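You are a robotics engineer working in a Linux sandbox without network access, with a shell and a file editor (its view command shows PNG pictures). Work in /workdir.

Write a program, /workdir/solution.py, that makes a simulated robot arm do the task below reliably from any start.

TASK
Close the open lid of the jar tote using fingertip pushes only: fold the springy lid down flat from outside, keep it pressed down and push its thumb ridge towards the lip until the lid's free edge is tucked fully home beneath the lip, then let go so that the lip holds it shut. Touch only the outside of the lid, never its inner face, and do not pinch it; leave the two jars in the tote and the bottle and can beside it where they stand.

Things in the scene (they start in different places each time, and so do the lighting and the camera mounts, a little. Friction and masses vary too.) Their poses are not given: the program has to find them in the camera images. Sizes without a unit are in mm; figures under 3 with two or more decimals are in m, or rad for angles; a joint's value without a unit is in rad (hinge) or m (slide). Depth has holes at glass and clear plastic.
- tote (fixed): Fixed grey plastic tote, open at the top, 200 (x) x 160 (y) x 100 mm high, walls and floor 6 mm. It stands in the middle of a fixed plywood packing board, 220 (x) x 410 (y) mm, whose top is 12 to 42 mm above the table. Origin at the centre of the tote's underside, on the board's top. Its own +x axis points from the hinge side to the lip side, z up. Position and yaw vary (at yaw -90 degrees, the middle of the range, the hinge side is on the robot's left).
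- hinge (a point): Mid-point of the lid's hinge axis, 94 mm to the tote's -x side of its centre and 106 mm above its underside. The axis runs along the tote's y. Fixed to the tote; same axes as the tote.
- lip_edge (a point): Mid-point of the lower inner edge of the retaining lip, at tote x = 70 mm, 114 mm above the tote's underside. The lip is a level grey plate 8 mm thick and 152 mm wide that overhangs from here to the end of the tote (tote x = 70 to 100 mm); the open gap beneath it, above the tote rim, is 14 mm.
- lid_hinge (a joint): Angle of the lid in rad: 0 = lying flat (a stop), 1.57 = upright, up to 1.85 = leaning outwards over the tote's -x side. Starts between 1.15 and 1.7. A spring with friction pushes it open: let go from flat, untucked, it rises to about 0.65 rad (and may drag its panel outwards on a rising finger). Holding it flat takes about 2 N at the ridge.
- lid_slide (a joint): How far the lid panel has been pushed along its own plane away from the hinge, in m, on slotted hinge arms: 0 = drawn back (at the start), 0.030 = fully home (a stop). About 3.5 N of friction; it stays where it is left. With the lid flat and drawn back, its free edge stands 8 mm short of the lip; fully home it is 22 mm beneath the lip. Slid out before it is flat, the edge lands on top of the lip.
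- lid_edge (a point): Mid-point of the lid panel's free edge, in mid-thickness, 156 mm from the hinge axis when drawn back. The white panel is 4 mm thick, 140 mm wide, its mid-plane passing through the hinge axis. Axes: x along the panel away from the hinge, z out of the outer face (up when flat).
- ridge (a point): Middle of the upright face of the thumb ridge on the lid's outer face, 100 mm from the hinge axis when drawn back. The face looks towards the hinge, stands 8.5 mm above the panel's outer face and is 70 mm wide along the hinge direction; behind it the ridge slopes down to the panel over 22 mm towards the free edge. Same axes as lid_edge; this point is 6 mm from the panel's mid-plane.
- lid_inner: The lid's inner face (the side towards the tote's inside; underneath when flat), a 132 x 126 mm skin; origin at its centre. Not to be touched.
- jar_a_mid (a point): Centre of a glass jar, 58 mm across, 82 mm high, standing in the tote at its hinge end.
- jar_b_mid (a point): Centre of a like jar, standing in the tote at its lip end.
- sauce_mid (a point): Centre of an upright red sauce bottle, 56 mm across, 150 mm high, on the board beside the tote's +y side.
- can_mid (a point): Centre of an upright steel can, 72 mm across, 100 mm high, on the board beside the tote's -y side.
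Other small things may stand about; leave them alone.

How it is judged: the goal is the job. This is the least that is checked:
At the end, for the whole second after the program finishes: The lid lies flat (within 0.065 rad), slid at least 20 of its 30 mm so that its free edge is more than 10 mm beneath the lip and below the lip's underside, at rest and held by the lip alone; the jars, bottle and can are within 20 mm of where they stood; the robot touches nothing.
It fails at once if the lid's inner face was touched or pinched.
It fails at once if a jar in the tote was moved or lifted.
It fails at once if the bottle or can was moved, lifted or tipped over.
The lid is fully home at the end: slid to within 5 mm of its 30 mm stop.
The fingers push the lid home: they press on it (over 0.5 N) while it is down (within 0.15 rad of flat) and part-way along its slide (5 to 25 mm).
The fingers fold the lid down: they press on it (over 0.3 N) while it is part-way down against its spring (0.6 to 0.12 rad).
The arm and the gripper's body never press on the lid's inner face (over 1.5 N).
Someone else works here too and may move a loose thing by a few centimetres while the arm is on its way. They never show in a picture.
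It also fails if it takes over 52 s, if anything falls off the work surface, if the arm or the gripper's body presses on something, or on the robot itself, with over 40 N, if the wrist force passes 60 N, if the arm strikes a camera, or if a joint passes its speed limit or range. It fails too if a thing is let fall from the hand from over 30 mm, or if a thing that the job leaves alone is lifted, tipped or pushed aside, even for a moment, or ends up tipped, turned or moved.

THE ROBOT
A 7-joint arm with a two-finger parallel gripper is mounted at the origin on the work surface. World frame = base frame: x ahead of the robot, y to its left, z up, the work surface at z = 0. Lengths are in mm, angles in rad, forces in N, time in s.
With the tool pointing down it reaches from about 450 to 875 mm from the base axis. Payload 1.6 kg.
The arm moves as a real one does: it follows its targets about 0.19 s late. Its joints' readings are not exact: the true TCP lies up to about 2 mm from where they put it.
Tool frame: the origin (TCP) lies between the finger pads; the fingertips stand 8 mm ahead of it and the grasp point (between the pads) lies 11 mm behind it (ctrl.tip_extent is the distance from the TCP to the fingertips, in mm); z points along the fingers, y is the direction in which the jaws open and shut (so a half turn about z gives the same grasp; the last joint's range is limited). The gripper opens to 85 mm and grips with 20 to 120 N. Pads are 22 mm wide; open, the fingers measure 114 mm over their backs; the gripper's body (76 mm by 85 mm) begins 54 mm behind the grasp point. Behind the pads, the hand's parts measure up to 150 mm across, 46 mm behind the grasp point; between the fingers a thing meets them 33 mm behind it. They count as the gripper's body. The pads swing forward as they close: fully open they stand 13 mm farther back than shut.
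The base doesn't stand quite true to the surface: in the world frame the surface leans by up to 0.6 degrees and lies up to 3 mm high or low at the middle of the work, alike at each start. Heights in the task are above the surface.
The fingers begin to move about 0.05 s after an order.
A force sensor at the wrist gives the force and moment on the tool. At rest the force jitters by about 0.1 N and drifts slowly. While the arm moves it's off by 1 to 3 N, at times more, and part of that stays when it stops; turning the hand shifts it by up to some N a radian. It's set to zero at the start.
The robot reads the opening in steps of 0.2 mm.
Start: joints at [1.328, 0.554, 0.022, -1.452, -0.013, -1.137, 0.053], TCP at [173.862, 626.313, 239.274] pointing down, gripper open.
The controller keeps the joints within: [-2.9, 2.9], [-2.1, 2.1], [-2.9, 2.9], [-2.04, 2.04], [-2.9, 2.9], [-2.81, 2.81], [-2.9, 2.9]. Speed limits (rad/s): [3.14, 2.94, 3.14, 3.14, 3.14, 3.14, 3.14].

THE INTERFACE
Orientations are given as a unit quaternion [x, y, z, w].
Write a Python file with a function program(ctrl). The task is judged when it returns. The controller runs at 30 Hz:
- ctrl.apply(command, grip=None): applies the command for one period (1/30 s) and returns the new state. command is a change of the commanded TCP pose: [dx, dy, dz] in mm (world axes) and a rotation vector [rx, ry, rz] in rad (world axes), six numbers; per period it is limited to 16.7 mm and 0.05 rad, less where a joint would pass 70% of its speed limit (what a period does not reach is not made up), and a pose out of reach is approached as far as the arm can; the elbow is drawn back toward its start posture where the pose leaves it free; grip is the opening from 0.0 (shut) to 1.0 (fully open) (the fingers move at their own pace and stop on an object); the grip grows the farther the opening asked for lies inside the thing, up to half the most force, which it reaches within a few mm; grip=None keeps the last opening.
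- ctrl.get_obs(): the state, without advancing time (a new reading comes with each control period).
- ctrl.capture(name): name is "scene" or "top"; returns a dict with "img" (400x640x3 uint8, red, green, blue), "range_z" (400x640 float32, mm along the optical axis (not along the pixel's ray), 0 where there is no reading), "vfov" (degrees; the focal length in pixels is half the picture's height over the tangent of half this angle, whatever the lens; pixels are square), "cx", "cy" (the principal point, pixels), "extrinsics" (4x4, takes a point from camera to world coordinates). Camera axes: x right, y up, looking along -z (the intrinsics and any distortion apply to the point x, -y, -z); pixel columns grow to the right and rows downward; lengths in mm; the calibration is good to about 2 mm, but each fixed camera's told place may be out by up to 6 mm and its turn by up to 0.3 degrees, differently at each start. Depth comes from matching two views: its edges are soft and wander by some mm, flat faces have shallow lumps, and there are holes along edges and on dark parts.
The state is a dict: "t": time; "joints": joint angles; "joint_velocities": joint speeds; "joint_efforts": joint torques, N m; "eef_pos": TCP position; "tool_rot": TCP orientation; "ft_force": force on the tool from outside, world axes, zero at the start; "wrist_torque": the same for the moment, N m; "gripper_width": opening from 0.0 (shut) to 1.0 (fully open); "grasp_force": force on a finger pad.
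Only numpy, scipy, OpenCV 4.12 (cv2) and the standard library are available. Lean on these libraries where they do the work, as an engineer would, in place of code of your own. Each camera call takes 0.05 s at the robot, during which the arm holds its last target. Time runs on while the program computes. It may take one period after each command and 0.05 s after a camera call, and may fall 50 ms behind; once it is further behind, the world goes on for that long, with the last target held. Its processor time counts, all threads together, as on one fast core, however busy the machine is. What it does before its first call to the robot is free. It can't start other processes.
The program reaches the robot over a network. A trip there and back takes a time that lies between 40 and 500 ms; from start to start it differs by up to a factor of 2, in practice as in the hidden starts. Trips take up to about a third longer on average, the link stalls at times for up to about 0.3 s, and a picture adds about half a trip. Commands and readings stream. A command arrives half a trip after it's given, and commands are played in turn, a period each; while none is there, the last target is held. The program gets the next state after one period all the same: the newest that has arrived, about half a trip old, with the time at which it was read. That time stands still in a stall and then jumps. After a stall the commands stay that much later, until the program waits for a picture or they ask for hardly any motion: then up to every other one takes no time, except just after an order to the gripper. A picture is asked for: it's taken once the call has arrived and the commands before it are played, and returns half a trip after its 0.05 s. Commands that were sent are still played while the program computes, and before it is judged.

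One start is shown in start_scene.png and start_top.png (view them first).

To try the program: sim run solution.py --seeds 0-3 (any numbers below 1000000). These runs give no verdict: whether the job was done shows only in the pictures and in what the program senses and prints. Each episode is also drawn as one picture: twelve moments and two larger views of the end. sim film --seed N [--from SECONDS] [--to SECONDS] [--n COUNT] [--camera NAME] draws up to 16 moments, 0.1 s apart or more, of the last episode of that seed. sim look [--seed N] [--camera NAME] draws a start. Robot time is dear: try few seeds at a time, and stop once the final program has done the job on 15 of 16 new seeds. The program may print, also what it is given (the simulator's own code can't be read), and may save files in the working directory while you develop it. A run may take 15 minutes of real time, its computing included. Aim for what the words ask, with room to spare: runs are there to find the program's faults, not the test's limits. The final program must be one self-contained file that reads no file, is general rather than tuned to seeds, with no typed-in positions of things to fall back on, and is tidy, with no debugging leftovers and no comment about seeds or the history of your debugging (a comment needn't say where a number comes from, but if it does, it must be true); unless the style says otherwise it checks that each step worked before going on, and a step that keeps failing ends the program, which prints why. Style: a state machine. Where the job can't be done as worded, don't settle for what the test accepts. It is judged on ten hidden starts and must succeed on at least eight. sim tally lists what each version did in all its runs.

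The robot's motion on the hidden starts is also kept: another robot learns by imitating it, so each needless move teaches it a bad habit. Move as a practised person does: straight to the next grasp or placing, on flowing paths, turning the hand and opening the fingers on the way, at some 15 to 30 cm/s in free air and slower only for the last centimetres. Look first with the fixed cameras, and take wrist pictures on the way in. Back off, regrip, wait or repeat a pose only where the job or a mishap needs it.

View /workdir/start_scene.png

View /workdir/start_top.png

```bash
cd /workdir; ls -la; sim --help; sim run --help; sim film --help; sim look --help; python3 -c "import matplotlib; print(matplotlib.__version__)"; nproc
```

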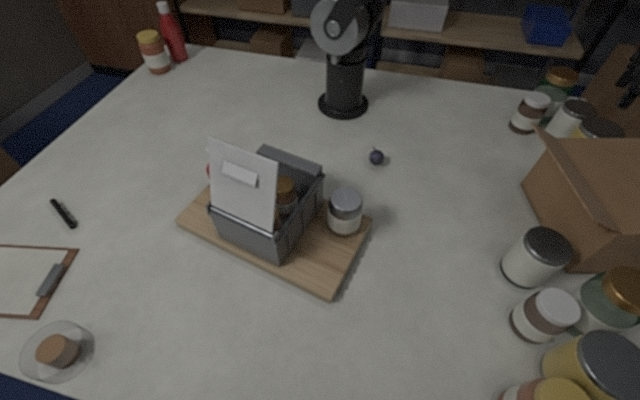

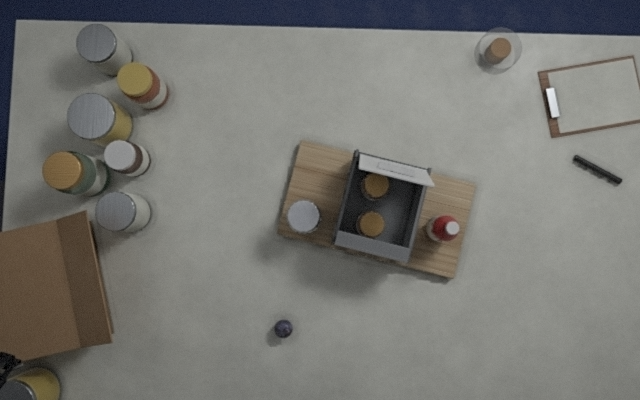

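```text
total 672
drwxr-xr-x  3 agent agent   4096 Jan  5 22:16 .
drwxr-xr-x 23 root  root    4096 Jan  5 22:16 ..
drwxr-xr-x  2 agent agent   4096 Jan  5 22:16 pics
-rw-r--r--  1 agent agent 359604 Jan  1  1970 start_scene.png
-rw-r--r--  1 agent agent 314514 Jan  1  1970 start_top.png
usage: sim [-h] {run,look,film,tally} ...

positional arguments:
  {run,look,film,tally}

options:
  -h, --help            show this help message and exit
usage: sim run [-h] [--seeds SEEDS] [--film] program

positional arguments:
  program

options:
  -h, --help     show this help message and exit
  --seeds SEEDS
  --film
usage: sim film [-h] [--seed SEED] [--from START] [--to STOP] [--n N]
                [--camera CAMERA]

options:
  -h, --help       show this help message and exit
  --seed SEED
  --from START
  --to STOP
  --n N
  --camera CAMERA
usage: sim look [-h] [--seed SEED] [--camera CAMERA]

options:
  -h, --help       show this help message and exit
  --seed SEED
  --camera CAMERA
4
Traceback (most recent call last):
  File "<string>", line 1, in <module>
    import matplotlib; print(matplotlib.__version__)
    ^^^^^^^^^^^^^^^^^
ModuleNotFoundError: No module named 'matplotlib'
```

```bash
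cd /workdir; mkdir -p data; cat > cap.py <<'E'
import numpy as np, pickle, time
def program(ctrl):
    o=ctrl.get_obs()
    d={'obs':o}
    for n in ('top','scene','top','scene'):
        c=ctrl.capture(n); d.setdefault(n,[]).append(c); print(ctrl.get_obs()['t'])
    print(o, ctrl.tip_extent, [a for a in dir(ctrl) if a[0]!='_'])
    for n in ('top','scene'): print({k:v for k,v in d[n][0].items() if k not in('img','range_z')})
    pickle.dump(d,open('data/c_%d.pkl'%(int(abs(d['top'][0]['extrinsics'][0,3])*1000)),'wb'))
E
sim run cap.py --seeds 0-7; ls -lt data pics
```

```text
seed 0: ran (1.8 s)
  peaks (forces smoothed over 0.04 s; joint_speed as a share of its limit): {'wrist_N': 0.02, 'joint_speed': 0.0}
  printed:
    0.1
    0.2167
    0.35
    0.475
    {'t': 0.0, 'joints': array([ 1.32818653,  0.55436936,  0.02248257, -1.45252715, -0.01292341,
           -1.13659452,  0.0528192 ]), 'joint_velocities': array([-0.00166877, -0.00081985, -0.00139656, -0.00014597,  0.00108981,
            0.0031902 ,  0.00034972]), 'joint_efforts': array([ 5.24465842e-02, -4.10097599e+01, -1.61045202e+00,  1.26674400e+01,
           -5.31415123e-01, -1.76149715e-02,  1.65002604e-02]), 'eef_pos': array([173.68649026, 625.8310014 , 238.44328096]), 'tool_rot': array([ 7.96047783e-01,  6.05233141e-01, -7.07390541e-04,  5.20687325e-04]), 'ft_force': array([0., 0., 0.]), 'wrist_torque': array([-0.00141101, -0.00091269, -0.00212238]), 'grasp_force': 0.0, 'gripper_width': 1.0004918032786885} 8.0 ['IKError', 'apply', 'capture', 'get_obs', 'tip_extent']
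    {'vfov': 39.526392578191874, 'cx': 326.7732468748056, 'cy': 192.3271545608691, 'extrinsics': array([[-7.35428091e-03,  9.95966157e-01, -8.94277844e-02,
             4.56238968e+02],
           [-9.99955243e-01, -6.79238395e-03,  6.58595339e-03,
             4.47217439e+01],
           [ 5.95195884e-03,  8.94722169e-02,  9.95971534e-01,
             1.26041841e+03],
           [ 0.00000000e+00,  0.00000000e+00,  0.00000000e+00,
             1.00000000e+00]])}
    {'vfov': 63.42038985654344, 'cx': 316.9232421837752, 'cy': 200.90744536540478, 'extrinsics': array([[-2.67642158e-01, -8.00559512e-01,  5.36164287e-01,
             9.06395187e+02],
           [ 9.63515230e-01, -2.23799001e-01,  1.46807384e-01,
             1.50058525e+02],
           [ 2.46498450e-03,  5.55894302e-01,  8.31249330e-01,
             6.76977994e+02],
           [ 0.00000000e+00,  0.00000000e+00,  0.00000000e+00,
             1.00000000e+00]])}
seed 1: ran (1.79 s)
  peaks (forces smoothed over 0.04 s; joint_speed as a share of its limit): {'wrist_N': 0.02, 'joint_speed': 0.0}
  printed:
    0.1
    0.2167
    0.35
    0.4667
    {'t': 0.0, 'joints': array([ 1.32819888,  0.55438068,  0.02246534, -1.45253945, -0.01291992,
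           -1.13656185,  0.05279479]), 'joint_velocities': array([-0.00140833, -0.00015841,  0.00200144,  0.0013948 ,  0.00131337,
            0.00183829,  0.00085998]), 'joint_efforts': array([ 5.48515548e-02, -4.09918646e+01, -1.60184911e+00,  1.26887423e+01,
           -5.15474248e-01, -1.07419360e-02,  1.62200687e-02]), 'eef_pos': array([173.68772327, 625.83289658, 238.43203717]), 'tool_rot': array([ 7.96041496e-01,  6.05241417e-01, -7.02229392e-04,  5.19941767e-04]), 'ft_force': array([0., 0., 0.]), 'wrist_torque': array([ 0.00209438, -0.00479185,  0.00141772]), 'grasp_force': 0.0, 'gripper_width': 1.0004918032786885} 8.0 ['IKError', 'apply', 'capture', 'get_obs', 'tip_extent']
    {'vfov': 39.526392578191874, 'cx': 326.7732468748056, 'cy': 192.3271545608691, 'extrinsics': array([[-2.01066381e-02,  9.94879319e-01, -9.90498083e-02,
             4.38701297e+02],
           [-9.99797158e-01, -1.98918668e-02,  3.15551042e-03,
             5.53763771e+01],
           [ 1.16906646e-03,  9.90931635e-02,  9.95077473e-01,
             1.28141000e+03],
           [ 0.00000000e+00,  0.00000000e+00,  0.00000000e+00,
             1.00000000e+00]])}
    {'vfov': 63.42038985654344, 'cx': 316.9232421837752, 'cy': 200.90744536540478, 'extrinsics': array([[-1.84845871e-01, -8.04457281e-01,  5.64517925e-01,
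             9.09246307e+02],
           [ 9.82764773e-01, -1.52666537e-01,  1.04241692e-01,
             1.28495115e+02],
           [ 2.32500844e-03,  5.74056976e-01,  8.18812056e-01,
             6.38691565e+02],
           [ 0.00000000e+00,  0.00000000e+00,  0.00000000e+00,
             1.00000000e+00]])}
seed 2: ran (1.98 s)
  peaks (forces smoothed over 0.04 s; joint_speed as a share of its limit): {'wrist_N': 0.02, 'joint_speed': 0.0}
  printed:
    0.125
    0.2917
    0.475
    0.6417
    {'t': 0.0, 'joints': array([ 1.32821551,  0.5543811 ,  0.02247328, -1.45252831, -0.01293336,
           -1.13655194,  0.05280302]), 'joint_velocities': array([ 0.00122251,  0.0005522 ,  0.00114581, -0.0014444 ,  0.00109351,
            0.00092952,  0.00030943]), 'joint_efforts': array([ 5.21237468e-02, -4.10082904e+01, -1.62859500e+00,  1.26672448e+01,
           -5.26512524e-01, -1.64004453e-02, -2.85629789e-03]), 'eef_pos': array([173.67854953, 625.84505854, 238.43610572]), 'tool_rot': array([ 7.96035243e-01,  6.05249656e-01, -6.91706546e-04,  5.16326858e-04]), 'ft_force': array([0., 0., 0.]), 'wrist_torque': array([ 0.00052746,  0.00275181, -0.00149874]), 'grasp_force': 0.0, 'gripper_width': 1.0004918032786885} 8.0 ['IKError', 'apply', 'capture', 'get_obs', 'tip_extent']
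    {'vfov': 39.526392578191874, 'cx': 326.7732468748056, 'cy': 192.3271545608691, 'extrinsics': array([[ 1.45284619e-02,  9.95413982e-01, -9.45511984e-02,
             4.50122736e+02],
           [-9.99445056e-01,  1.72916342e-02,  2.84706599e-02,
             7.23523166e+01],
           [ 2.99750376e-02,  9.40850930e-02,  9.95112804e-01,
             1.28667037e+03],
           [ 0.00000000e+00,  0.00000000e+00,  0.00000000e+00,
             1.00000000e+00]])}
    {'vfov': 63.42038985654344, 'cx': 316.9232421837752, 'cy': 200.90744536540478, 'extrinsics': array([[-2.86009849e-01, -7.88258268e-01,  5.44836920e-01,
             9.25724925e+02],
           [ 9.58091460e-01, -2.25693077e-01,  1.76418221e-01,
             1.56159897e+02],
           [-1.60972001e-02,  5.72460949e-01,  8.19773958e-01,
             6.62752399e+02],
           [ 0.00000000e+00,  0.00000000e+00,  0.00000000e+00,
             1.00000000e+00]])}
seed 3: ran (1.79 s)
  peaks (forces smoothed over 0.04 s; joint_speed as a share of its limit): {'wrist_N': 0.02, 'joint_speed': 0.0}
  printed:
    0.1
    0.225
    0.35
    0.4667
    {'t': 0.0, 'joints': array([ 1.32820353,  0.55437888,  0.02246095, -1.45252971, -0.01290329,
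           -1.13656836,  0.05280691]), 'joint_velocities': array([ 2.92836977e-04,  9.03710387e-04, -2.73011524e-04, -1.02972118e-03,
            2.30631937e-04, -5.97300532e-04,  7.71698514e-05]), 'joint_efforts': array([ 7.02921052e-02, -4.10006485e+01, -1.61925208e+00,  1.26509019e+01,
           -5.26977769e-01, -6.01358454e-03,  1.99548870e-02]), 'eef_pos': array([173.6833448 , 625.83607507, 238.43643241]), 'tool_rot': array([ 7.96047048e-01,  6.05234118e-01, -7.04422082e-04,  5.13506036e-04]), 'ft_force': array([0., 0., 0.]), 'wrist_torque': array([-0.0013939 , -0.00193778, -0.0029632 ]), 'grasp_force': 0.0, 'gripper_width': 1.0004918032786885} 8.0 ['IKError', 'apply', 'capture', 'get_obs', 'tip_extent']
    {'vfov': 39.526392578191874, 'cx': 326.7732468748056, 'cy': 192.3271545608691, 'extrinsics': array([[ 2.34022638e-02,  9.97658045e-01, -6.42709903e-02,
             4.63151021e+02],
           [-9.99715004e-01,  2.30502945e-02, -6.21248459e-03,
             5.55577846e+01],
           [-4.71646997e-03,  6.43980596e-02,  9.97913145e-01,
             1.28766589e+03],
           [ 0.00000000e+00,  0.00000000e+00,  0.00000000e+00,
             1.00000000e+00]])}
    {'vfov': 63.42038985654344, 'cx': 316.9232421837752, 'cy': 200.90744536540478, 'extrinsics': array([[-2.51506130e-01, -7.99084743e-01,  5.46084462e-01,
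             9.24946793e+02],
           [ 9.67808892e-01, -2.02090091e-01,  1.50018480e-01,
             1.40724257e+02],
           [-9.51922019e-03,  5.66235966e-01,  8.24188216e-01,
             6.64086391e+02],
           [ 0.00000000e+00,  0.00000000e+00,  0.00000000e+00,
             1.00000000e+00]])}
seed 4: ran (1.87 s)
  peaks (forces smoothed over 0.04 s; joint_speed as a share of its limit): {'wrist_N': 0.02, 'joint_speed': 0.0}
  printed:
    0.1083
    0.2583
    0.4
    0.5417
    {'t': 0.0, 'joints': array([ 1.32820179,  0.5543812 ,  0.0224698 , -1.4525198 , -0.01291734,
           -1.1365692 ,  0.05278011]), 'joint_velocities': array([-4.02681746e-04, -8.73134132e-04, -7.39192458e-04,  2.74074942e-04,
            9.13714199e-04,  1.29607357e-04,  7.25520027e-05]), 'joint_efforts': array([ 5.85457733e-02, -4.10227731e+01, -1.62579159e+00,  1.26705266e+01,
           -5.35118546e-01,  7.15830668e-03, -7.19142355e-03]), 'eef_pos': array([173.68448731, 625.84141608, 238.43878384]), 'tool_rot': array([ 7.96035428e-01,  6.05249406e-01, -6.99199994e-04,  5.14365561e-04]), 'ft_force': array([0., 0., 0.]), 'wrist_torque': array([ 0.00550389, -0.00395313,  0.00591055]), 'grasp_force': 0.0, 'gripper_width': 1.0004918032786885} 8.0 ['IKError', 'apply', 'capture', 'get_obs', 'tip_extent']
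    {'vfov': 39.526392578191874, 'cx': 326.7732468748056, 'cy': 192.3271545608691, 'extrinsics': array([[ 1.20395681e-02,  9.94684837e-01, -1.02260081e-01,
             4.39752226e+02],
           [-9.99868625e-01,  1.08657742e-02, -1.20278165e-02,
             4.22868071e+01],
           [-1.08527518e-02,  1.02391457e-01,  9.94684979e-01,
             1.28485158e+03],
           [ 0.00000000e+00,  0.00000000e+00,  0.00000000e+00,
             1.00000000e+00]])}
    {'vfov': 63.42038985654344, 'cx': 316.9232421837752, 'cy': 200.90744536540478, 'extrinsics': array([[-2.32017290e-01, -7.82361590e-01,  5.77995086e-01,
             9.22518749e+02],
           [ 9.72670123e-01, -1.81114417e-01,  1.45294182e-01,
             1.65805537e+02],
           [-8.98934407e-03,  5.95909314e-01,  8.03001420e-01,
             6.63625166e+02],
           [ 0.00000000e+00,  0.00000000e+00,  0.00000000e+00,
             1.00000000e+00]])}
seed 5: ran (1.82 s)
  peaks (forces smoothed over 0.04 s; joint_speed as a share of its limit): {'wrist_N': 0.02, 'joint_speed': 0.0}
  printed:
    0.1
    0.2333
    0.3583
    0.5
    {'t': 0.0, 'joints': array([ 1.32820446,  0.5543681 ,  0.02246658, -1.45254855, -0.012915  ,
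           -1.13658472,  0.05277637]), 'joint_velocities': array([-0.00076131, -0.00166099,  0.00062006, -0.00017373,  0.00101569,
           -0.00175992, -0.00096007]), 'joint_efforts': array([ 6.60098435e-02, -4.10271196e+01, -1.60939030e+00,  1.26426648e+01,
           -5.38347789e-01, -2.08447053e-02,  2.38030474e-02]), 'eef_pos': array([173.67987533, 625.82393058, 238.43650648]), 'tool_rot': array([ 7.96034502e-01,  6.05250602e-01, -7.11197429e-04,  5.24345260e-04]), 'ft_force': array([0., 0., 0.]), 'wrist_torque': array([-0.00046514,  0.00124504,  0.00199581]), 'grasp_force': 0.0, 'gripper_width': 1.0004918032786885} 8.0 ['IKError', 'apply', 'capture', 'get_obs', 'tip_extent']
    {'vfov': 39.526392578191874, 'cx': 326.7732468748056, 'cy': 192.3271545608691, 'extrinsics': array([[-1.62179559e-02,  9.96286982e-01, -8.45531064e-02,
             4.48668062e+02],
           [-9.99641979e-01, -1.43563327e-02,  2.25789715e-02,
             6.71845191e+01],
           [ 2.12812628e-02,  8.48890194e-02,  9.96163120e-01,
             1.27244055e+03],
           [ 0.00000000e+00,  0.00000000e+00,  0.00000000e+00,
             1.00000000e+00]])}
    {'vfov': 63.42038985654344, 'cx': 316.9232421837752, 'cy': 200.90744536540478, 'extrinsics': array([[-2.70980590e-01, -7.97819770e-01,  5.38565813e-01,
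             9.12748070e+02],
           [ 9.62552576e-01, -2.29168356e-01,  1.44825420e-01,
             1.37798642e+02],
           [ 7.87765858e-03,  5.57642789e-01,  8.30043651e-01,
             6.62908982e+02],
           [ 0.00000000e+00,  0.00000000e+00,  0.00000000e+00,
             1.00000000e+00]])}
seed 6: ran (1.78 s)
  peaks (forces smoothed over 0.04 s; joint_speed as a share of its limit): {'wrist_N': 0.02, 'joint_speed': 0.0}
  printed:
    0.0917
    0.2167
    0.3333
    0.4583
    {'t': 0.0, 'joints': array([ 1.32818542,  0.55436607,  0.02246614, -1.45253501, -0.01293747,
           -1.13655407,  0.05279774]), 'joint_velocities': array([ 2.29678301e-04, -1.01256138e-03, -4.89886523e-04,  4.05813832e-04,
            5.93131069e-04,  2.07937841e-05,  2.41218947e-04]), 'joint_efforts': array([ 7.37218266e-02, -4.09927919e+01, -1.60968831e+00,  1.26706502e+01,
           -5.46255251e-01, -7.22757106e-03,  3.72594368e-03]), 'eef_pos': array([173.70160701, 625.83497538, 238.44388214]), 'tool_rot': array([ 7.96044046e-01,  6.05238084e-01, -6.86864626e-04,  5.17324323e-04]), 'ft_force': array([0., 0., 0.]), 'wrist_torque': array([0.0024214 , 0.00088117, 0.00112306]), 'grasp_force': 0.0, 'gripper_width': 1.0004918032786885} 8.0 ['IKError', 'apply', 'capture', 'get_obs', 'tip_extent']
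    {'vfov': 39.526392578191874, 'cx': 326.7732468748056, 'cy': 192.3271545608691, 'extrinsics': array([[ 1.27144356e-02,  9.97233789e-01, -7.32332802e-02,
             4.75830948e+02],
           [-9.99897872e-01,  1.31580225e-02,  5.57789417e-03,
             4.11963968e+01],
           [ 6.52606969e-03,  7.31548812e-02,  9.97299240e-01,
             1.27499181e+03],
           [ 0.00000000e+00,  0.00000000e+00,  0.00000000e+00,
             1.00000000e+00]])}
    {'vfov': 63.42038985654344, 'cx': 316.9232421837752, 'cy': 200.90744536540478, 'extrinsics': array([[-2.18714510e-01, -8.10497253e-01,  5.43376634e-01,
             9.08068886e+02],
           [ 9.75784566e-01, -1.80006656e-01,  1.24266187e-01,
             1.44230887e+02],
           [-2.90599255e-03,  5.57397351e-01,  8.30240777e-01,
             6.69544322e+02],
           [ 0.00000000e+00,  0.00000000e+00,  0.00000000e+00,
             1.00000000e+00]])}
seed 7: ran (1.77 s)
  peaks (forces smoothed over 0.04 s; joint_speed as a share of its limit): {'wrist_N': 0.02, 'joint_speed': 0.0}
  printed:
    0.1
    0.2167
    0.3333
    0.4583
    {'t': 0.0, 'joints': array([ 1.32818995,  0.55438162,  0.02246351, -1.45255329, -0.01291724,
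           -1.13658072,  0.05279709]), 'joint_velocities': array([ 1.92889656e-04,  7.41100708e-05,  1.54004990e-03, -1.16669515e-03,
            8.86944239e-04,  1.18315704e-03, -5.94405312e-04]), 'joint_efforts': array([ 8.91658924e-02, -4.10206991e+01, -1.63945090e+00,  1.26872104e+01,
           -5.36434307e-01, -3.68542050e-02,  1.78155245e-02]), 'eef_pos': array([173.69081891, 625.81905576, 238.42619119]), 'tool_rot': array([ 7.96045650e-01,  6.05235930e-01, -7.15585934e-04,  5.30226025e-04]), 'ft_force': array([0., 0., 0.]), 'wrist_torque': array([-0.00295574,  0.00197942,  0.00536237]), 'grasp_force': 0.0, 'gripper_width': 1.0004918032786885} 8.0 ['IKError', 'apply', 'capture', 'get_obs', 'tip_extent']
    {'vfov': 39.526392578191874, 'cx': 326.7732468748056, 'cy': 192.3271545608691, 'extrinsics': array([[ 2.98228268e-02,  9.94358280e-01, -1.01794940e-01,
             4.35521618e+02],
           [-9.99506568e-01,  2.86617352e-02, -1.28501231e-02,
             4.58869578e+01],
           [-9.86000667e-03,  1.02127939e-01,  9.94722406e-01,
             1.26545837e+03],
           [ 0.00000000e+00,  0.00000000e+00,  0.00000000e+00,
             1.00000000e+00]])}
    {'vfov': 63.42038985654344, 'cx': 316.9232421837752, 'cy': 200.90744536540478, 'extrinsics': array([[-2.40250743e-01, -8.02426489e-01,  5.46252058e-01,
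             9.00702883e+02],
           [ 9.70539750e-01, -1.87999740e-01,  1.50694031e-01,
             1.32725041e+02],
           [-1.82256375e-02,  5.66363689e-01,  8.23953881e-01,
             6.38001035e+02],
           [ 0.00000000e+00,  0.00000000e+00,  0.00000000e+00,
             1.00000000e+00]])}
8 run
data:
total 56032
-rw-r--r-- 1 agent agent 7170080 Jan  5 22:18 c_475830.pkl
-rw-r--r-- 1 agent agent 7170080 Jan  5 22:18 c_439752.pkl
-rw-r--r-- 1 agent agent 7170080 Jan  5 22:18 c_448668.pkl
-rw-r--r-- 1 agent agent 7170080 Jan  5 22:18 c_435521.pkl
-rw-r--r-- 1 agent agent 7170080 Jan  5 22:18 c_456238.pkl
-rw-r--r-- 1 agent agent 7170080 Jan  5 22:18 c_438701.pkl
-rw-r--r-- 1 agent agent 7170080 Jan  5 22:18 c_450122.pkl
-rw-r--r-- 1 agent agent 7170080 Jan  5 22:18 c_463151.pkl

pics:
total 0
```

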